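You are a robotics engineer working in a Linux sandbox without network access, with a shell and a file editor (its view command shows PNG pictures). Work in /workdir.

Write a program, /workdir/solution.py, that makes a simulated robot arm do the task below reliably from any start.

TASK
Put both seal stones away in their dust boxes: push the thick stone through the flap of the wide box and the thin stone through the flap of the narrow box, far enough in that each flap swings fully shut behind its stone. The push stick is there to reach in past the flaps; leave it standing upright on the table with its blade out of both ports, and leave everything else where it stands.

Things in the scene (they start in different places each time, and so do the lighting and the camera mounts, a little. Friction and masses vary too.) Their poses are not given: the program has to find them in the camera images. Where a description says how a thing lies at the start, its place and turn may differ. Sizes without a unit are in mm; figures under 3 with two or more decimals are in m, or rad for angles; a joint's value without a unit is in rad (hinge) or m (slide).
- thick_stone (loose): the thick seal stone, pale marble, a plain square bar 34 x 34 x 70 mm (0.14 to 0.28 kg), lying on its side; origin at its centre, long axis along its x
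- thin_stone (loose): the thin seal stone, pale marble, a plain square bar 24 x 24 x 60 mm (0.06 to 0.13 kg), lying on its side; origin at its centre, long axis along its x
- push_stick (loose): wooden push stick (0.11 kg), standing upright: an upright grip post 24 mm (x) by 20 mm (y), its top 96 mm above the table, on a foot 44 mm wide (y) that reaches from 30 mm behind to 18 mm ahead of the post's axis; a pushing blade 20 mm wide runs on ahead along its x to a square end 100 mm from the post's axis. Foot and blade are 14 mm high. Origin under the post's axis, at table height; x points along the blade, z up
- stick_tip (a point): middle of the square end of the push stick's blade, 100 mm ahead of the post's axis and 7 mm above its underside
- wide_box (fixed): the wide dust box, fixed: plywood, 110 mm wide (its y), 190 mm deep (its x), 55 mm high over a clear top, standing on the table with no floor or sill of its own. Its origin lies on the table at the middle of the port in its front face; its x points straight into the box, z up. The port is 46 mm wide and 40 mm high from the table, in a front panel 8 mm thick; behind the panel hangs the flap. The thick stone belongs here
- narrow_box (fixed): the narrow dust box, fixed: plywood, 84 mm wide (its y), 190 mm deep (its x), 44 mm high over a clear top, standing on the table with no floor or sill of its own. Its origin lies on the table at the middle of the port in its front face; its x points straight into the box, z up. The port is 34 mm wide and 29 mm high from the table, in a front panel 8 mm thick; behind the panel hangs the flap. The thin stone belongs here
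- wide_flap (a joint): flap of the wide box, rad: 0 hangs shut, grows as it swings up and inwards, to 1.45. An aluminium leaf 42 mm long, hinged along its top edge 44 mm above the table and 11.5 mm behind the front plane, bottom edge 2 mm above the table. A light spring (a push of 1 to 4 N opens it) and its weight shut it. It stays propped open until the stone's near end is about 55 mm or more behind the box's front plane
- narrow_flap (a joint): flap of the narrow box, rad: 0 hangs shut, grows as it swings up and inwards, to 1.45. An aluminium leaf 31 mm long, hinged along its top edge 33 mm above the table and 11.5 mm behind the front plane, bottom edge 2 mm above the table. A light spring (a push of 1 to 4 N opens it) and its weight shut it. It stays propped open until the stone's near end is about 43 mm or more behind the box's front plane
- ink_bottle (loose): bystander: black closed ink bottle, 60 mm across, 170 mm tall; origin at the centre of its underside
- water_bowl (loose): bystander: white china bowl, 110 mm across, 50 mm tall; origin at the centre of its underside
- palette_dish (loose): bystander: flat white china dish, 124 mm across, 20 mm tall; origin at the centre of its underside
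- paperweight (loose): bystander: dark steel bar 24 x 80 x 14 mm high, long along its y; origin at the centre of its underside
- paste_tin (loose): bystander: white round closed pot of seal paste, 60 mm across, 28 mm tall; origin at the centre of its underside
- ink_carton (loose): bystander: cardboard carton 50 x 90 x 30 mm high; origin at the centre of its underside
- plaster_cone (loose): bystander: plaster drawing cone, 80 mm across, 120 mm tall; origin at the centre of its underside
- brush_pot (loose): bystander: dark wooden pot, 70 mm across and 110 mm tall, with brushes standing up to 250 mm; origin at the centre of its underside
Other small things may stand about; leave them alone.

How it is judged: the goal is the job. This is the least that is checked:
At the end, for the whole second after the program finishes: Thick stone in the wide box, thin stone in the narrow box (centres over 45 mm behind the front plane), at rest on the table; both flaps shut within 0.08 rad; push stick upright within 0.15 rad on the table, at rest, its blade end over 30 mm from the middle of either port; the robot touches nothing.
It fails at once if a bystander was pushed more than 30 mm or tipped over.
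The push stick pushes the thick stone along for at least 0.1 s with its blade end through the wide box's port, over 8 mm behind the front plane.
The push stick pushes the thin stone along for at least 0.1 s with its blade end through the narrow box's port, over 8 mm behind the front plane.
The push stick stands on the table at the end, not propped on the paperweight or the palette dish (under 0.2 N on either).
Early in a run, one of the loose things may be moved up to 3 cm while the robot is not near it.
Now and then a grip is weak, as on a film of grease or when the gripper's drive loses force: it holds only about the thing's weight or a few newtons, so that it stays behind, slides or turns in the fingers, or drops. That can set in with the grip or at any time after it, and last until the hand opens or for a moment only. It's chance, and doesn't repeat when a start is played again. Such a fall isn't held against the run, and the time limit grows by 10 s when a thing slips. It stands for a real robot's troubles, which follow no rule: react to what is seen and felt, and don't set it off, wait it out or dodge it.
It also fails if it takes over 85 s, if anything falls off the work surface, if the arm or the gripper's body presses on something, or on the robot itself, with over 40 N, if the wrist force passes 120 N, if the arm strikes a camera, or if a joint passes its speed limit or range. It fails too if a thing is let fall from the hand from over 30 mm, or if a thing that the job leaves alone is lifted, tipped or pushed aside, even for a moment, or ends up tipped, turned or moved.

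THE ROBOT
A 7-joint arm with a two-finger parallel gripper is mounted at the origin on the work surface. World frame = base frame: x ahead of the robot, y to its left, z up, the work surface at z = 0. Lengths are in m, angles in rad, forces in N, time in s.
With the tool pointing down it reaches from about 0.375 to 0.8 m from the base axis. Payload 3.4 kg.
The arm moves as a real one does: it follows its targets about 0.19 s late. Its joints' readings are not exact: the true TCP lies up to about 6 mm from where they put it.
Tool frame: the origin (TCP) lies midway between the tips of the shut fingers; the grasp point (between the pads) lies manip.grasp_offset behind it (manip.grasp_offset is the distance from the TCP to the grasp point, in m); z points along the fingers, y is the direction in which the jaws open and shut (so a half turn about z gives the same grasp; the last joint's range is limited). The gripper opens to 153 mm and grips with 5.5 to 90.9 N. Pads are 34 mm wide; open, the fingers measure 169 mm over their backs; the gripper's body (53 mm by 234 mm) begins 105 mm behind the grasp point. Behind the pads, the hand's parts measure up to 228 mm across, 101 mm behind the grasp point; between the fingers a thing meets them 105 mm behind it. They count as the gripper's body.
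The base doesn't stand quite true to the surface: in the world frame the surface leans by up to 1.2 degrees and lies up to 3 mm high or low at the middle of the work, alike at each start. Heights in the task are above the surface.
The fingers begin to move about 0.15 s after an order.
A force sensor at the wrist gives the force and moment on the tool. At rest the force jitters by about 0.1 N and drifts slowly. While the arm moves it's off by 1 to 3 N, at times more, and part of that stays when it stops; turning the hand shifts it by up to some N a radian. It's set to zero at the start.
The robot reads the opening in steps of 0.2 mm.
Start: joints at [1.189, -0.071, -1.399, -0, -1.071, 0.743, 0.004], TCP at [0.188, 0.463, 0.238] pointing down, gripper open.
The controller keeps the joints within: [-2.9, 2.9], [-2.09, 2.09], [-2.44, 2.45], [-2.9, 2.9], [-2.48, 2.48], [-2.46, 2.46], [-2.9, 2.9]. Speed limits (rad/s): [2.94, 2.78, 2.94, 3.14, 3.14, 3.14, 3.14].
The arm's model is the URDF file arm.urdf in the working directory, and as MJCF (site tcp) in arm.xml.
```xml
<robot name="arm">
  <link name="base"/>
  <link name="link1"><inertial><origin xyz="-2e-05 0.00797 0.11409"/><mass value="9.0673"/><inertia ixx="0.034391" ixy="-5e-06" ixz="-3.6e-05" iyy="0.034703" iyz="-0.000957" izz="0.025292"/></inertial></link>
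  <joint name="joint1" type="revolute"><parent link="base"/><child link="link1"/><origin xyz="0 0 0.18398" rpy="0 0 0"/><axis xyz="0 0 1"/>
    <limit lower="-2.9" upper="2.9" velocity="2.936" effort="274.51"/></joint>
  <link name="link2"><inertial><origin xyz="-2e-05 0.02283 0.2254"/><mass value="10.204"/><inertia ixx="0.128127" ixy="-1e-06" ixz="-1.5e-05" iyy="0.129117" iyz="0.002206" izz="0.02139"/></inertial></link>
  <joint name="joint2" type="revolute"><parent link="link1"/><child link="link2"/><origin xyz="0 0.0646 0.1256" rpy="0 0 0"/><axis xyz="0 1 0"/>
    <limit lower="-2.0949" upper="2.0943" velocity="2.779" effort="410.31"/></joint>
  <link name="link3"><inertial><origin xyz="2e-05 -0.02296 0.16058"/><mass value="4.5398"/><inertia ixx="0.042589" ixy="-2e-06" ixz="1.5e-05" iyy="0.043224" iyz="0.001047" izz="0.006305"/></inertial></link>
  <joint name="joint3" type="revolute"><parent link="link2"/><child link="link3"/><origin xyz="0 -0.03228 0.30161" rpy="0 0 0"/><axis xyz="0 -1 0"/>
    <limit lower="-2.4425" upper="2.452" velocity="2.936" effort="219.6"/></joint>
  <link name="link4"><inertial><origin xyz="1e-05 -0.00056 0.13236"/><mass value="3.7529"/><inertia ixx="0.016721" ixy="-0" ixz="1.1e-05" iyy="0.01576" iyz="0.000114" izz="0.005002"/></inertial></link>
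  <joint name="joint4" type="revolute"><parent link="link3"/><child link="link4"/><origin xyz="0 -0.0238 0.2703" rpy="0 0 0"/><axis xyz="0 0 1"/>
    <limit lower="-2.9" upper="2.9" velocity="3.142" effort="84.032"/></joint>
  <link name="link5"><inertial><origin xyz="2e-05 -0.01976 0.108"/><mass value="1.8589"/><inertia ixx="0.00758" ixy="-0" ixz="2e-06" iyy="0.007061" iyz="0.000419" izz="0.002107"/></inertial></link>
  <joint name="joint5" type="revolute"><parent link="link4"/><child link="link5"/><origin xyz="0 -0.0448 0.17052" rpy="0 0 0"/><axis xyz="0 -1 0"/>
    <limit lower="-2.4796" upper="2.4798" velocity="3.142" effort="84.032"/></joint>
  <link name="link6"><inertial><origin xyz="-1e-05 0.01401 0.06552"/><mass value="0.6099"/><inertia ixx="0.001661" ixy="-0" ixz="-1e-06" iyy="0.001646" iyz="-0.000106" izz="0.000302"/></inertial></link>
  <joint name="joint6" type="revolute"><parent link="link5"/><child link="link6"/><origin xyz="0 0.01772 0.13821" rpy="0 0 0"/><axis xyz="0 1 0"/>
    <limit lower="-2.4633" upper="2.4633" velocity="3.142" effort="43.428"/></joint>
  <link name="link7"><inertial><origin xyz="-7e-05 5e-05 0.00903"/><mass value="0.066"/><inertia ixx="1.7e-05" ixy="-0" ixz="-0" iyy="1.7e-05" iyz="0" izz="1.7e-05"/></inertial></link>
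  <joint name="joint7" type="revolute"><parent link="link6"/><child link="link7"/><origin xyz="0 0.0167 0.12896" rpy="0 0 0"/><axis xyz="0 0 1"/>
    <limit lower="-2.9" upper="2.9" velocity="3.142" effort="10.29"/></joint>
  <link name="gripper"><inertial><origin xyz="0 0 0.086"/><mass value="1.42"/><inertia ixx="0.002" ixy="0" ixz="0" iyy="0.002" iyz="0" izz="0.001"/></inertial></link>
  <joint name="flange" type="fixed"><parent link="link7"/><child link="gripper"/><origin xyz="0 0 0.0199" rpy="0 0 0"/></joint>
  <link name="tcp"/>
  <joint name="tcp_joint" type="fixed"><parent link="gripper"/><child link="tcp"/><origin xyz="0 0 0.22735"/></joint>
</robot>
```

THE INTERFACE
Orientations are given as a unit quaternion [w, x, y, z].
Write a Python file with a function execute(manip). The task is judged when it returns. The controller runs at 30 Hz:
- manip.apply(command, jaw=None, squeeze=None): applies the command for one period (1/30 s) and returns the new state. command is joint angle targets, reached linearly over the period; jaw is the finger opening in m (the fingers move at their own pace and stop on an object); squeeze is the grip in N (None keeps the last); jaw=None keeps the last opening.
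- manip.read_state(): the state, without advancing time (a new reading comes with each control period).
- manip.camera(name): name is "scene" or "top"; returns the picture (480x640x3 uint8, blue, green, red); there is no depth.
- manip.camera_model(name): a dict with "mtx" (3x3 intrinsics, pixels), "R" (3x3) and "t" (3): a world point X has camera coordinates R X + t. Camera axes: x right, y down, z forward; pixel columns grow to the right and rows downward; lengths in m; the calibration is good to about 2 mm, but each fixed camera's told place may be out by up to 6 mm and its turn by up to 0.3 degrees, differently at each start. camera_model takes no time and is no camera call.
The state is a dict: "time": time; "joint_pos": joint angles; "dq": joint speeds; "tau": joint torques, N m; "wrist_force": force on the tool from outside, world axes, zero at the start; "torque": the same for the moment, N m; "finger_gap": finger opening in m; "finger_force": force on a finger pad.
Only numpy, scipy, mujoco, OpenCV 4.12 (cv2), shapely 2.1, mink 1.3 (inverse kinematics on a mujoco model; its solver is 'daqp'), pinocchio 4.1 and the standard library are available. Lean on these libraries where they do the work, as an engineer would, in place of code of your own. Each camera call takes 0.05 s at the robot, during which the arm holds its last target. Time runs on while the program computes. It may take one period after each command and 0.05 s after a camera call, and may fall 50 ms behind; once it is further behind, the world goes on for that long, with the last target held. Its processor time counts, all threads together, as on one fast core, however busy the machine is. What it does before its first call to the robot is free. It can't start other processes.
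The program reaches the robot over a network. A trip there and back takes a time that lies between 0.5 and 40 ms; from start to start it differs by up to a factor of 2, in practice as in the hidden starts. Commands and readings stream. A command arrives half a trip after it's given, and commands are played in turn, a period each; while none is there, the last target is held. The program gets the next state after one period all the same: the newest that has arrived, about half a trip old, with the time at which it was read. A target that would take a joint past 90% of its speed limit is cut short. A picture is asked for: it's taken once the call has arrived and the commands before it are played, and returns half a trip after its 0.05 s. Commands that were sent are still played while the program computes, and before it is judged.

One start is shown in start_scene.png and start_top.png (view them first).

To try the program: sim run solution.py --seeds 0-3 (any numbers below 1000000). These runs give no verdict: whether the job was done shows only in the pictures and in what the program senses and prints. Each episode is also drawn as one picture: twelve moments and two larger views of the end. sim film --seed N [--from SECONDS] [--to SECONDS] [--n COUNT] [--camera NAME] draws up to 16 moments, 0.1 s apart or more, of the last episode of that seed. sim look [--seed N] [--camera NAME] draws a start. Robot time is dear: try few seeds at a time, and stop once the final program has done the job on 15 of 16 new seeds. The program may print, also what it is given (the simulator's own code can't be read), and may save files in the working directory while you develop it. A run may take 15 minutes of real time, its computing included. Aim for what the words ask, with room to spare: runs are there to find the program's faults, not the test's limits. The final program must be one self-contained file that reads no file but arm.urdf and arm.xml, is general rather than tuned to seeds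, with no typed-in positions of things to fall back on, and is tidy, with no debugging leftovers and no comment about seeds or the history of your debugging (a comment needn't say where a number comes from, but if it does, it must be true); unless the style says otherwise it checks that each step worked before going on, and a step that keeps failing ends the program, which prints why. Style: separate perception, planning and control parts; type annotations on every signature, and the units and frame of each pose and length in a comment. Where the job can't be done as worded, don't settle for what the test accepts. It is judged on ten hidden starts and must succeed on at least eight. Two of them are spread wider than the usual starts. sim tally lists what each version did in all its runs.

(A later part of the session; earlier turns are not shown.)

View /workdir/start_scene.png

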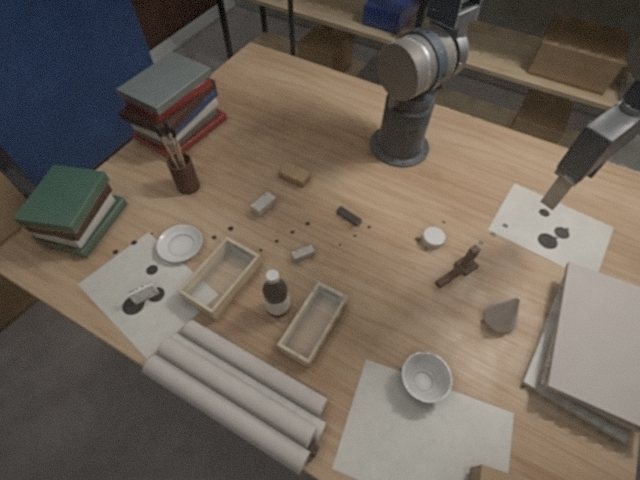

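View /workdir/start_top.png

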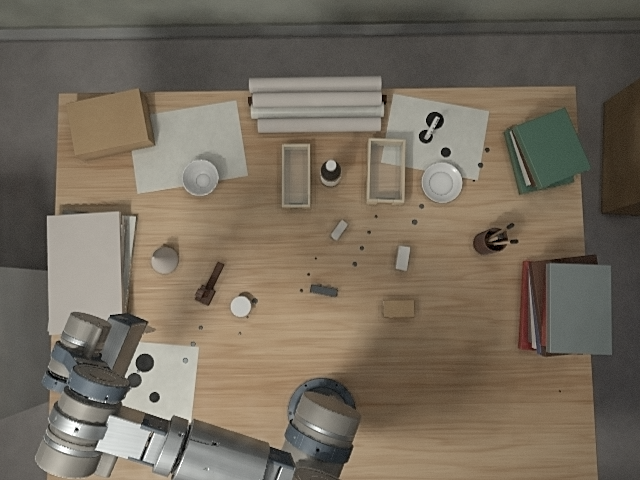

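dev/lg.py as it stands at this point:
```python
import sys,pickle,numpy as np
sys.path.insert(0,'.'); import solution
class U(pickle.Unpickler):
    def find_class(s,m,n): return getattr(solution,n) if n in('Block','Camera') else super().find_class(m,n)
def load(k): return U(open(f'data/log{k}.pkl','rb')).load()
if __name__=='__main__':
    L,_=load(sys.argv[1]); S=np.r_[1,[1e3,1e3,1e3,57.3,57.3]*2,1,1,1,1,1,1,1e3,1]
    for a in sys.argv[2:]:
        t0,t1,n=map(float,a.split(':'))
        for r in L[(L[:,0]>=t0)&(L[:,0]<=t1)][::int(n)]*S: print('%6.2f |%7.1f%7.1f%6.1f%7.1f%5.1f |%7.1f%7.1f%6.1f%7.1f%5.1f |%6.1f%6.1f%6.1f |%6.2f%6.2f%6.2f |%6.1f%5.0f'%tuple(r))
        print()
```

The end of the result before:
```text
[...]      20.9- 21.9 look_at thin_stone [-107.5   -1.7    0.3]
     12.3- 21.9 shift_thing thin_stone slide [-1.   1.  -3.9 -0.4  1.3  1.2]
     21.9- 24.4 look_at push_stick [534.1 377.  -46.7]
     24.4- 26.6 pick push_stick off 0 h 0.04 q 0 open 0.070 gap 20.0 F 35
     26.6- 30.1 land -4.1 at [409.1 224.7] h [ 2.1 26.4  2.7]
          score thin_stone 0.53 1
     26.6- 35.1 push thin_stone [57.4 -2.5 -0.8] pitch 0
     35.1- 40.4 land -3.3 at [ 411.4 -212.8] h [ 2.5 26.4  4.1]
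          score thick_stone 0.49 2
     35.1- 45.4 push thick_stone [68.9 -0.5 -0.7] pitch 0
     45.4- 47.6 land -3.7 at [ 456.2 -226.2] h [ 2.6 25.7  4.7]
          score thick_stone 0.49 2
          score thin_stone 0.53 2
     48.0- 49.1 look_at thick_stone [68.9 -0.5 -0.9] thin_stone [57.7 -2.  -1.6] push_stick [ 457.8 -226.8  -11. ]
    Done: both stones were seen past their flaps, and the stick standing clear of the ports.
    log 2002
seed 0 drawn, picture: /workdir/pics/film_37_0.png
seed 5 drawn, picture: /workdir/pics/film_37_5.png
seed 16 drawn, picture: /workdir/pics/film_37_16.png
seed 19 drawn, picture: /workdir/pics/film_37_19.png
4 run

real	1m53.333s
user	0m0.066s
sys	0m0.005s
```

```bash
cd /workdir; python dev/lg.py 2500 32.6:37.2:4;  python dev/lg.py 3691 32.3:41:5; python dev/lg.py 2002 26.2:27:4 28.6:30.3:2
```

```bash
cd /workdir; sim film --seed 0 --from 32 --to 43 --n 12 --camera scene
```

```text
 32.61 |  474.3   88.1  40.0   -4.8  0.0 |  471.3   88.8  47.7   -4.7  0.4 |   3.0  -1.1  -1.4 | -0.07 -0.13  0.08 |  69.9    0
 32.74 |  474.3   88.1  40.0   -4.8  0.0 |  471.6   88.3  40.2   -4.7  0.4 |   2.6  -1.0  -1.0 | -0.07 -0.14  0.07 |  69.9    0
 32.88 |  474.3   88.1  40.0   -4.8  0.0 |  474.5   88.5  40.8   -4.8  0.0 |   2.7  -1.1  -0.2 | -0.07 -0.17  0.08 |  69.9    0
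 33.01 |  474.3   88.1  40.0   -4.8  0.0 |  475.2   88.5  41.0   -4.8 -0.1 |   3.0  -1.0  -0.1 | -0.07 -0.16  0.07 |  58.0    0
 33.14 |  474.3   88.1  40.0   -4.8  0.0 |  475.2   88.4  40.9   -4.8 -0.1 |   2.9  -1.3   0.0 | -0.08 -0.16  0.07 |  29.6    0
 33.27 |  474.3   88.1  40.0   -4.8  0.0 |  475.0   88.3  40.6   -4.8 -0.1 |   2.8  -1.1   2.4 | -0.08 -0.13  0.09 |  20.0   35
 33.41 |  474.3   88.1  44.8   -4.8  0.0 |  474.9   88.3  40.5   -4.8 -0.1 |   3.3  -1.1   0.9 |  0.04 -0.26  0.07 |  20.0   10
 33.54 |  474.3   88.1  54.1   -4.8  0.0 |  473.9   88.1  41.6   -4.8  0.0 |   2.8  -1.5  -1.3 | -0.05 -0.18  0.08 |  20.0    8
 33.67 |  473.9   88.7  55.0   -5.5  0.0 |  473.7   88.1  48.9   -4.8  0.1 |   2.4  -1.7  -0.7 | -0.10 -0.12  0.07 |  20.0    8
 33.81 |  472.4   91.4  55.0   -8.4  0.0 |  475.8   88.5  54.9   -5.4 -0.2 |   3.0  -1.7  -0.0 | -0.06 -0.20  0.09 |  20.0    8
 33.94 |  469.2   96.9  55.0  -13.9  0.0 |  474.2   89.9  55.4   -7.5 -0.1 |   3.2  -2.1   1.0 | -0.18 -0.21  0.08 |  20.0    8
 34.08 |  463.8  105.7  55.0  -21.7  0.0 |  471.2   93.8  55.4  -11.7 -0.0 |   3.2  -1.6   0.2 | -0.13 -0.22  0.10 |  20.0    8
 34.21 |  455.3  118.6  55.0  -30.6  0.0 |  466.6  100.9  55.4  -18.3  0.0 |   2.9  -2.0  -0.1 | -0.17 -0.22  0.10 |  20.0    8
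 34.34 |  440.2  139.5  55.0  -37.6  0.0 |  459.7  111.6  55.4  -26.3  0.0 |   3.5  -2.4  -0.1 | -0.20 -0.23  0.11 |  20.0    8
 34.48 |  416.4  167.9  55.0  -29.9  0.0 |  448.1  128.7  55.4  -33.3 -0.0 |   4.1  -3.8  -0.4 | -0.29 -0.31  0.10 |  20.0    8
 34.61 |  405.9  179.1  55.0  -20.2  0.0 |  428.4  153.8  55.3  -31.6  0.0 |   3.3  -1.6   0.1 | -0.08 -0.18  0.11 |  20.0    8
 34.74 |  400.5  184.5  55.0  -13.9  0.0 |  412.3  172.0  55.3  -24.4  0.1 |   2.8  -1.9  -0.6 | -0.03 -0.11  0.11 |  20.0    8
 34.88 |  398.3  186.7  55.0  -11.0  0.0 |  403.9  181.0  55.4  -17.6  0.1 |   2.9  -1.3  -0.4 | -0.08 -0.15  0.11 |  20.0    8
 35.01 |  397.9  187.0  54.1  -10.6  0.0 |  399.8  185.0  55.4  -13.3  0.0 |   3.0  -1.2  -1.0 | -0.08 -0.17  0.09 |  20.0    8
 35.14 |  397.9  187.0  47.0  -10.6  0.0 |  398.8  186.5  55.0  -11.4 -0.0 |   3.0  -1.5   0.9 | -0.10 -0.18  0.08 |  20.0    8
 35.27 |  397.9  187.0  46.1  -10.6  0.0 |  398.6  186.8  51.1  -10.9 -0.1 |   3.1  -1.4   0.6 | -0.01 -0.19  0.08 |  20.0    8
 35.41 |  397.9  187.0  45.3  -10.6  0.0 |  397.3  186.4  46.7  -10.7  0.1 |   3.2  -0.3   0.7 |  0.07 -0.20  0.09 |  20.0    8
 35.54 |  397.9  187.0  43.7  -10.6  0.0 |  397.5  186.6  45.8  -10.6  0.1 |   2.7  -1.5   0.7 | -0.15 -0.10  0.08 |  20.0    8
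 35.67 |  397.9  187.0  42.1  -10.6  0.0 |  398.1  187.0  44.8  -10.6 -0.0 |   2.8  -1.8   0.9 | -0.17 -0.14  0.07 |  20.0    8
 35.81 |  397.9  187.0  40.5  -10.6  0.0 |  398.0  187.0  43.1  -10.6 -0.0 |   3.0  -1.4   0.9 | -0.08 -0.15  0.07 |  20.0    8
 35.94 |  397.9  187.0  38.9  -10.6  0.0 |  398.0  187.0  41.3  -10.6 -0.0 |   2.7  -1.1   0.9 | -0.02 -0.17  0.08 |  20.0    8
 36.08 |  397.9  187.0  37.3  -10.6  0.0 |  397.9  187.0  39.8  -10.6 -0.0 |   3.1  -1.0   0.4 | -0.03 -0.17  0.09 |  20.0    8
 36.21 |  397.9  187.0  35.7  -10.6  0.0 |  397.9  187.0  38.2  -10.6 -0.0 |   3.0  -1.1   0.8 | -0.03 -0.18  0.09 |  20.0    8
 36.34 |  397.9  187.0  34.1  -10.6  0.0 |  397.9  187.0  36.6  -10.6 -0.0 |   3.0  -0.9   0.8 | -0.02 -0.18  0.09 |  20.0    8
 36.48 |  397.9  187.0  32.5  -10.6  0.0 |  397.9  187.0  34.9  -10.6 -0.0 |   3.1  -1.3   0.9 | -0.03 -0.18  0.09 |  20.0    8
 36.61 |  397.9  187.0  30.9  -10.6  0.0 |  397.9  187.0  33.4  -10.6 -0.0 |   3.0  -1.5   0.8 | -0.04 -0.17  0.08 |  20.0    8
 36.74 |  397.9  187.0  29.3  -10.6  0.0 |  397.9  187.0  31.7  -10.6  0.0 |   2.7  -1.4   0.7 | -0.04 -0.17  0.08 |  20.0    8
 36.88 |  397.9  187.0  27.7  -10.6  0.0 |  397.9  187.0  30.1  -10.6  0.0 |   2.8  -1.4   0.5 | -0.04 -0.16  0.07 |  20.0    8
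 37.01 |  397.9  187.0  26.1  -10.6  0.0 |  397.9  187.0  28.5  -10.6  0.0 |   2.9  -1.2   0.8 | -0.05 -0.15  0.07 |  20.0    8
 37.14 |  397.9  187.0  25.0  -10.6  0.0 |  397.9  187.0  26.9  -10.6  0.0 |   3.0  -1.2   0.6 | -0.05 -0.16  0.08 |  20.0    8

 32.30 |  514.1  348.1  40.0  154.6  0.0 |  514.4  349.3  42.4  154.6  0.1 |  -7.1  -4.6   0.0 | -0.15  0.28  0.02 |  69.9    0
 32.47 |  514.1  348.1  40.0  154.6  0.0 |  514.2  348.7  40.9  154.6  0.0 |  -7.5  -4.6   0.1 | -0.15  0.28  0.02 |  69.9    0
 32.63 |  514.1  348.1  40.0  154.6  0.0 |  514.2  348.3  40.4  154.6  0.0 |  -7.2  -4.8  -0.1 | -0.16  0.28  0.02 |  46.0    0
 32.80 |  514.1  348.1  40.0  154.6  0.0 |  514.3  348.3  40.2  154.6  0.0 |  -7.2  -5.0   0.5 | -0.17  0.23  0.02 |  20.0   35
 32.97 |  514.1  348.1  44.8  154.6  0.0 |  514.3  348.3  40.1  154.6  0.0 |  -7.4  -4.7  -0.2 | -0.13  0.24  0.02 |  20.0   11
 33.13 |  514.1  348.1  54.9  154.5  0.0 |  513.5  347.7  41.9  154.6 -0.1 |  -7.0  -4.3  -1.3 | -0.10  0.26  0.02 |  20.0    2
 33.30 |  513.7  348.4  55.0  153.3  0.0 |  514.6  348.5  52.1  154.5  0.0 |  -7.0  -4.3   0.3 | -0.19  0.28  0.03 |  20.0    2
 33.47 |  512.3  349.5  55.0  148.7  0.0 |  515.0  348.7  55.5  153.3  0.1 |  -7.4  -4.4   0.2 | -0.18  0.25  0.03 |  20.0    2
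 33.63 |  508.8  351.1  55.0  139.8  0.0 |  513.3  348.8  55.1  149.4  0.0 |  -6.6  -4.0  -0.1 | -0.15  0.26  0.04 |  20.0    2
 33.80 |  502.3  352.5  55.0  126.4  0.0 |  509.9  349.9  55.1  141.6 -0.0 |  -5.8  -3.8   0.2 | -0.12  0.23  0.02 |  20.0    2
 33.97 |  491.6  352.6  55.0  109.2  0.0 |  504.3  351.5  55.1  129.5 -0.0 |  -6.1  -2.2   0.1 | -0.06  0.19  0.02 |  20.0    2
 34.13 |  475.9  350.0  55.0   89.1  0.0 |  494.8  352.0  55.1  113.4 -0.0 |  -4.7  -1.3  -0.2 | -0.01  0.13  0.01 |  20.0    2
 34.30 |  455.6  344.0  55.0   67.8  0.0 |  480.4  350.2  55.1   94.3 -0.0 |  -2.8   0.2  -0.7 |  0.03  0.06  0.01 |  20.0    2
 34.47 |  432.1  334.7  55.0   46.9  0.0 |  461.3  345.3  55.2   73.6  0.0 |   0.2   0.6  -0.5 |  0.04 -0.01  0.00 |  20.0    2
 34.63 |  407.7  323.3  55.0   27.9  0.0 |  438.6  337.0  55.3   52.8  0.0 |   1.4   0.2  -0.1 |  0.03 -0.07  0.01 |  20.0    2
 34.80 |  385.4  311.5  55.0   12.2  0.0 |  414.4  326.3  55.3   33.5  0.1 |   3.3  -0.6  -0.3 | -0.01 -0.12  0.02 |  20.0    2
 34.97 |  367.6  301.4  55.0    0.4  0.0 |  391.5  314.6  55.4   17.0  0.1 |   4.2  -3.9  -0.3 | -0.06 -0.14  0.04 |  20.0    2
 35.13 |  355.8  294.4  55.0   -7.0  0.0 |  372.5  304.2  55.4    4.3  0.1 |   5.6  -5.3   0.3 | -0.11 -0.15  0.05 |  20.0    2
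 35.30 |  350.2  290.9  55.0  -10.5  0.0 |  359.2  296.5  55.4   -4.3  0.1 |   4.2  -5.7   1.2 | -0.22 -0.17  0.06 |  20.0    2
 35.47 |  348.9  290.2  54.9  -11.2  0.0 |  351.8  292.0  55.4   -9.0  0.1 |   4.5  -6.4   0.3 | -0.17 -0.17  0.06 |  20.0    2
 35.63 |  348.9  290.2  47.0  -11.3  0.0 |  349.8  290.8  55.0  -10.8  0.0 |   5.3  -5.9   0.8 | -0.16 -0.17  0.08 |  20.0    2
 35.80 |  348.9  290.2  46.1  -11.3  0.0 |  349.3  290.5  50.0  -11.2 -0.0 |   5.4  -5.7   0.2 | -0.12 -0.18  0.07 |  20.0    2
 35.97 |  348.9  290.2  44.5  -11.3  0.0 |  348.3  289.6  46.0  -11.2  0.1 |   5.1  -6.1   0.5 | -0.14 -0.15  0.08 |  20.0    2
 36.13 |  348.9  290.2  42.5  -11.3  0.0 |  349.0  290.2  45.3  -11.3 -0.0 |   5.0  -6.4   0.9 | -0.27 -0.14  0.07 |  20.0    2
 36.30 |  348.9  290.2  40.5  -11.3  0.0 |  349.1  290.2  43.2  -11.3 -0.0 |   5.3  -5.9   0.4 | -0.17 -0.17  0.06 |  20.0    2
 36.47 |  348.9  290.2  38.5  -11.3  0.0 |  349.0  290.2  41.1  -11.2 -0.0 |   5.2  -5.7   0.4 | -0.11 -0.18  0.07 |  20.0    2
 36.63 |  348.9  290.2  36.5  -11.3  0.0 |  349.0  290.2  39.1  -11.2 -0.0 |   5.1  -5.6   0.6 | -0.10 -0.17  0.07 |  20.0    2
 36.80 |  348.9  290.2  34.5  -11.3  0.0 |  348.9  290.2  37.1  -11.2 -0.0 |   5.2  -5.7   0.6 | -0.11 -0.17  0.08 |  20.0    2
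 36.97 |  348.9  290.2  32.5  -11.3  0.0 |  348.9  290.2  35.1  -11.2 -0.0 |   5.3  -5.6   0.5 | -0.11 -0.18  0.08 |  20.0    2
 37.13 |  348.9  290.2  30.5  -11.3  0.0 |  348.9  290.2  33.1  -11.2 -0.0 |   5.3  -5.9   0.4 | -0.12 -0.18  0.07 |  20.0    2
 37.30 |  348.9  290.2  28.5  -11.3  0.0 |  348.9  290.2  31.1  -11.2  0.0 |   5.4  -6.1   0.4 | -0.12 -0.18  0.07 |  20.0    2
 37.47 |  348.9  290.2  26.5  -11.3  0.0 |  348.9  290.2  29.1  -11.2 -0.0 |   5.4  -5.6   0.4 | -0.11 -0.19  0.08 |  20.0    2
 37.63 |  348.9  290.2  24.5  -11.3  0.0 |  348.9  290.2  27.1  -11.3 -0.0 |   5.4  -6.1   0.4 | -0.11 -0.19  0.08 |  20.0    2
 37.80 |  348.9  290.2  27.9  -11.3  0.0 |  348.8  290.1  25.1  -11.2  0.0 |   5.2  -5.7   0.4 | -0.12 -0.18  0.08 |  20.0    2
 37.97 |  348.9  290.2  45.2  -11.3  0.0 |  348.2  289.6  26.1  -11.2  0.1 |   5.3  -5.8  -0.9 | -0.12 -0.19  0.07 |  20.0    2
 38.13 |  347.2  290.2  54.9  -11.3  0.0 |  348.4  289.7  40.0  -11.3  0.1 |   4.4  -6.6  -0.0 | -0.28 -0.13  0.06 |  20.0    2
 38.30 |  332.0  290.4  55.0  -11.3  0.0 |  349.4  291.9  53.8  -11.3 -0.2 |   6.4  -5.8   0.5 | -0.26 -0.25  0.07 |  20.0    2
 38.47 |  319.5  290.2  55.0  -11.3  0.0 |  336.1  290.6  55.1  -11.3 -0.0 |   5.4  -6.1   0.5 | -0.17 -0.23  0.07 |  20.0    2
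 38.63 |  318.9  290.2  48.8  -11.3  0.0 |  322.1  289.9  54.4  -11.1  0.0 |   4.7  -6.3   3.4 | -0.27 -0.33  0.06 |  19.8   35
 38.80 |  319.0  290.2  54.9  -11.3  0.0 |  321.0  290.5  54.1  -11.2 -0.2 |   1.0 -13.6  58.2 | -2.28 -0.01 -0.04 |  19.8   35
 38.97 |  332.0  290.4  55.0  -11.3  0.0 |  321.3  290.4  54.3  -11.1 -0.1 |  -0.7  -6.2  18.2 | -0.38  0.91  0.01 |  19.8   35
 39.13 |  332.0  290.4  55.0  -11.3  0.0 |  328.7  290.6  54.4  -11.2 -0.0 |   4.8  -5.5   1.5 | -0.19 -0.05  0.06 |  19.8   35
 39.30 |  331.5  290.4  55.0  -11.3  0.0 |  330.9  290.2  54.4  -11.2  0.0 |   4.7  -5.7   0.3 | -0.17 -0.09  0.07 |  19.8   35
 39.47 |  318.9  290.7  55.0  -11.3  0.0 |  330.9  290.2  54.6  -11.3  0.0 |   5.6  -5.8  -1.0 | -0.19 -0.19  0.07 |  19.8   35
 39.63 |  303.8  290.5  55.0  -11.3  0.0 |  322.1  290.4  55.0  -11.4  0.0 |   6.3  -5.8  -0.5 | -0.20 -0.18  0.08 |  19.8   35
 39.80 |  302.0  290.4  50.9  -11.3  0.0 |  307.0  290.3  54.8  -11.2  0.0 |   3.9  -6.2  -1.3 | -0.21 -0.04  0.07 |  19.8   35
 39.97 |  302.0  290.4  46.7  -11.3  0.0 |  303.7  291.0  54.2  -11.2 -0.1 |   1.4 -11.4  42.1 | -1.73  0.14 -0.00 |  19.8   35
 40.13 |  311.5  290.6  55.0  -11.3  0.0 |  303.7  291.0  54.2  -11.2 -0.2 |  -0.5 -13.5  39.3 | -2.24  0.64 -0.01 |  19.8   35
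 40.30 |  311.5  290.6  55.0  -11.3  0.0 |  307.8  291.2  54.4  -11.2 -0.1 |   5.0  -5.5  -0.3 | -0.21 -0.09  0.06 |  19.8   35
 40.47 |  311.5  290.6  52.7  -11.3  0.0 |  310.8  290.5  54.5  -11.2 -0.0 |   5.4  -5.6  -0.8 | -0.20 -0.13  0.07 |  19.8   35
 40.63 |  311.5  290.6  46.7  -11.3  0.0 |  311.3  290.6  54.2  -11.2 -0.0 |  -3.0 -10.0  38.0 | -1.36  1.14 -0.04 |  19.8   35
 40.80 |  311.5  290.6  54.1  -11.3  0.0 |  311.4  290.7  54.3  -11.2  0.0 |  -2.7 -10.9  34.7 | -1.47  1.16 -0.10 |  19.8   35
 40.97 |  311.5  290.6  50.8  -11.3  0.0 |  311.9  291.1  54.4  -11.2 -0.0 |   4.2  -6.1   6.3 | -0.35 -0.03  0.02 |  19.8   35

 26.22 |  534.1  377.0  40.0  -46.7  0.0 |  533.2  377.3  40.2  -46.6  0.0 |   0.4  -1.5  -0.4 | -0.00  0.03 -0.01 |  68.4    0
 26.35 |  534.1  377.0  40.0  -46.7  0.0 |  533.7  377.1  40.1  -46.6 -0.0 |   0.5  -1.7  -0.1 | -0.00  0.02  0.00 |  44.1    0
 26.48 |  534.1  377.0  40.0  -46.7  0.0 |  534.1  377.2  40.1  -46.7 -0.0 |   0.7  -1.6  -0.9 |  0.02 -0.00 -0.01 |  20.0   35
 26.62 |  534.1  377.0  40.9  -46.7  0.0 |  534.2  377.2  40.1  -46.7  0.0 |   0.0  -1.4   0.5 |  0.02  0.08  0.00 |  20.0   35
 26.75 |  534.1  377.0  50.2  -46.7  0.0 |  534.3  377.2  40.3  -46.7 -0.0 |   0.6  -1.5  -1.2 |  0.01  0.02 -0.00 |  20.0   35
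 26.88 |  534.0  376.9  55.0  -46.5  0.0 |  533.6  376.6  44.4  -46.7  0.0 |   0.0  -1.6  -1.9 | -0.00  0.06 -0.01 |  20.0   35

 28.62 |  409.1  224.7  47.2    0.8  0.0 |  410.2  225.8  55.1    1.5 -0.1 |   0.8  -1.0  -1.2 | -0.01  0.04 -0.00 |  20.0   35
 28.68 |  409.1  224.7  46.3    0.8  0.0 |  410.1  225.6  53.7    1.2 -0.1 |   0.8  -1.2  -0.7 | -0.00  0.04 -0.01 |  20.0   35
 28.75 |  409.1  224.7  46.3    0.8  0.0 |  409.8  225.5  51.1    1.0 -0.1 |   1.2  -1.1  -1.4 |  0.02  0.01 -0.01 |  20.0   35
 28.82 |  409.1  224.7  46.3    0.8  0.0 |  408.9  224.9  48.4    0.9  0.0 |   0.5  -1.4  -1.5 |  0.00  0.04 -0.01 |  20.0   35
 28.88 |  409.1  224.7  45.5    0.8  0.0 |  408.2  224.5  46.6    0.9  0.1 |   0.3  -0.4  -1.7 | -0.00  0.06 -0.01 |  20.0   35
 28.95 |  409.1  224.7  44.7    0.8  0.0 |  408.2  224.4  46.0    0.9  0.1 |   0.5  -0.8  -1.1 | -0.01  0.05 -0.01 |  20.0   35
 29.02 |  409.1  224.7  43.9    0.8  0.0 |  408.8  224.7  45.8    0.9  0.0 |   1.0  -1.1  -1.1 |  0.01  0.03 -0.01 |  20.0   35
 29.08 |  409.1  224.7  43.1    0.8  0.0 |  409.3  224.9  45.7    0.8 -0.0 |   0.9  -0.8  -1.4 |  0.01  0.03 -0.01 |  20.0   35
 29.15 |  409.1  224.7  42.3    0.8  0.0 |  409.5  225.0  45.1    0.8 -0.0 |   0.8  -0.7  -1.1 |  0.01  0.03 -0.01 |  20.0   35
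 29.22 |  409.1  224.7  41.5    0.8  0.0 |  409.4  224.9  44.2    0.8 -0.0 |   0.5  -0.7  -1.3 | -0.00  0.03 -0.01 |  20.0   35
 29.28 |  409.1  224.7  40.7    0.8  0.0 |  409.2  224.8  43.3    0.8 -0.0 |   0.7  -0.6  -1.5 | -0.00  0.04 -0.01 |  20.0   35
 29.35 |  409.1  224.7  39.9    0.8  0.0 |  409.1  224.7  42.3    0.8  0.0 |   0.9  -0.6  -1.4 | -0.00  0.02 -0.00 |  20.0   12
 29.42 |  409.1  224.7  39.1    0.8  0.0 |  409.0  224.7  41.5    0.8  0.0 |   0.6  -0.8  -1.0 |  0.00  0.04 -0.01 |  20.0   10
 29.48 |  409.1  224.7  38.3    0.8  0.0 |  409.1  224.7  40.7    0.8  0.0 |   0.9  -1.0   0.8 | -0.04  0.03 -0.01 |  20.0    9
 29.55 |  409.1  224.7  37.5    0.8  0.0 |  409.2  224.7  40.0    0.8 -0.0 |   0.7  -1.3   0.6 | -0.08  0.04 -0.01 |  20.0    9
 29.62 |  409.1  224.7  36.7    0.8  0.0 |  409.2  224.8  39.3    0.8 -0.0 |   0.8  -1.0   0.8 | -0.08  0.03 -0.01 |  20.0    9
 29.68 |  409.1  224.7  35.9    0.8  0.0 |  409.3  224.8  38.5    0.8 -0.0 |   0.8  -1.1   0.8 | -0.08  0.02 -0.00 |  20.0    9
 29.75 |  409.1  224.7  35.1    0.8  0.0 |  409.3  224.8  37.7    0.8 -0.0 |   0.6  -1.3   0.7 | -0.03  0.02 -0.01 |  20.0    9
 29.82 |  409.1  224.7  34.3    0.8  0.0 |  409.2  224.8  36.8    0.8 -0.0 |   0.6  -1.0   1.1 |  0.02  0.03 -0.01 |  20.0    9
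 29.88 |  409.1  224.7  33.5    0.8  0.0 |  409.2  224.7  36.1    0.8 -0.0 |  -3.0  -2.9  19.2 | -0.42  0.83 -0.02 |  20.0   35
 29.95 |  409.1  224.7  36.9    0.8  0.0 |  409.2  224.7  36.1    0.8 -0.0 |  -4.3  -4.0  22.9 | -0.61  1.04 -0.02 |  20.0   35
 30.02 |  409.1  224.7  36.9    0.8  0.0 |  409.2  224.7  36.1    0.8  0.0 |  -3.7  -3.4  19.3 | -0.48  0.90 -0.01 |  20.0   35
 30.08 |  409.1  224.7  36.9    0.8  0.0 |  409.3  224.8  36.1    0.8 -0.0 |  -1.7  -1.7  10.3 | -0.10  0.48 -0.03 |  20.0   35
 30.15 |  409.1  224.7  37.7    0.8  0.0 |  409.3  224.8  35.9    0.8 -0.0 |  -1.6  -1.7   9.6 | -0.10  0.50 -0.03 |  20.0   35
 30.22 |  409.1  224.7  39.7    0.8  0.0 |  409.3  224.8  35.9    0.8 -0.0 |  -0.4  -1.0   4.0 |  0.06  0.24 -0.01 |  20.0   35
 30.28 |  409.1  224.7  39.9    0.8  0.0 |  409.3  224.8  36.0    0.8 -0.0 |   0.9  -0.6  -1.4 |  0.02  0.01 -0.01 |  20.0   35
```

```text
picture: /workdir/pics/part_0_0.png
```

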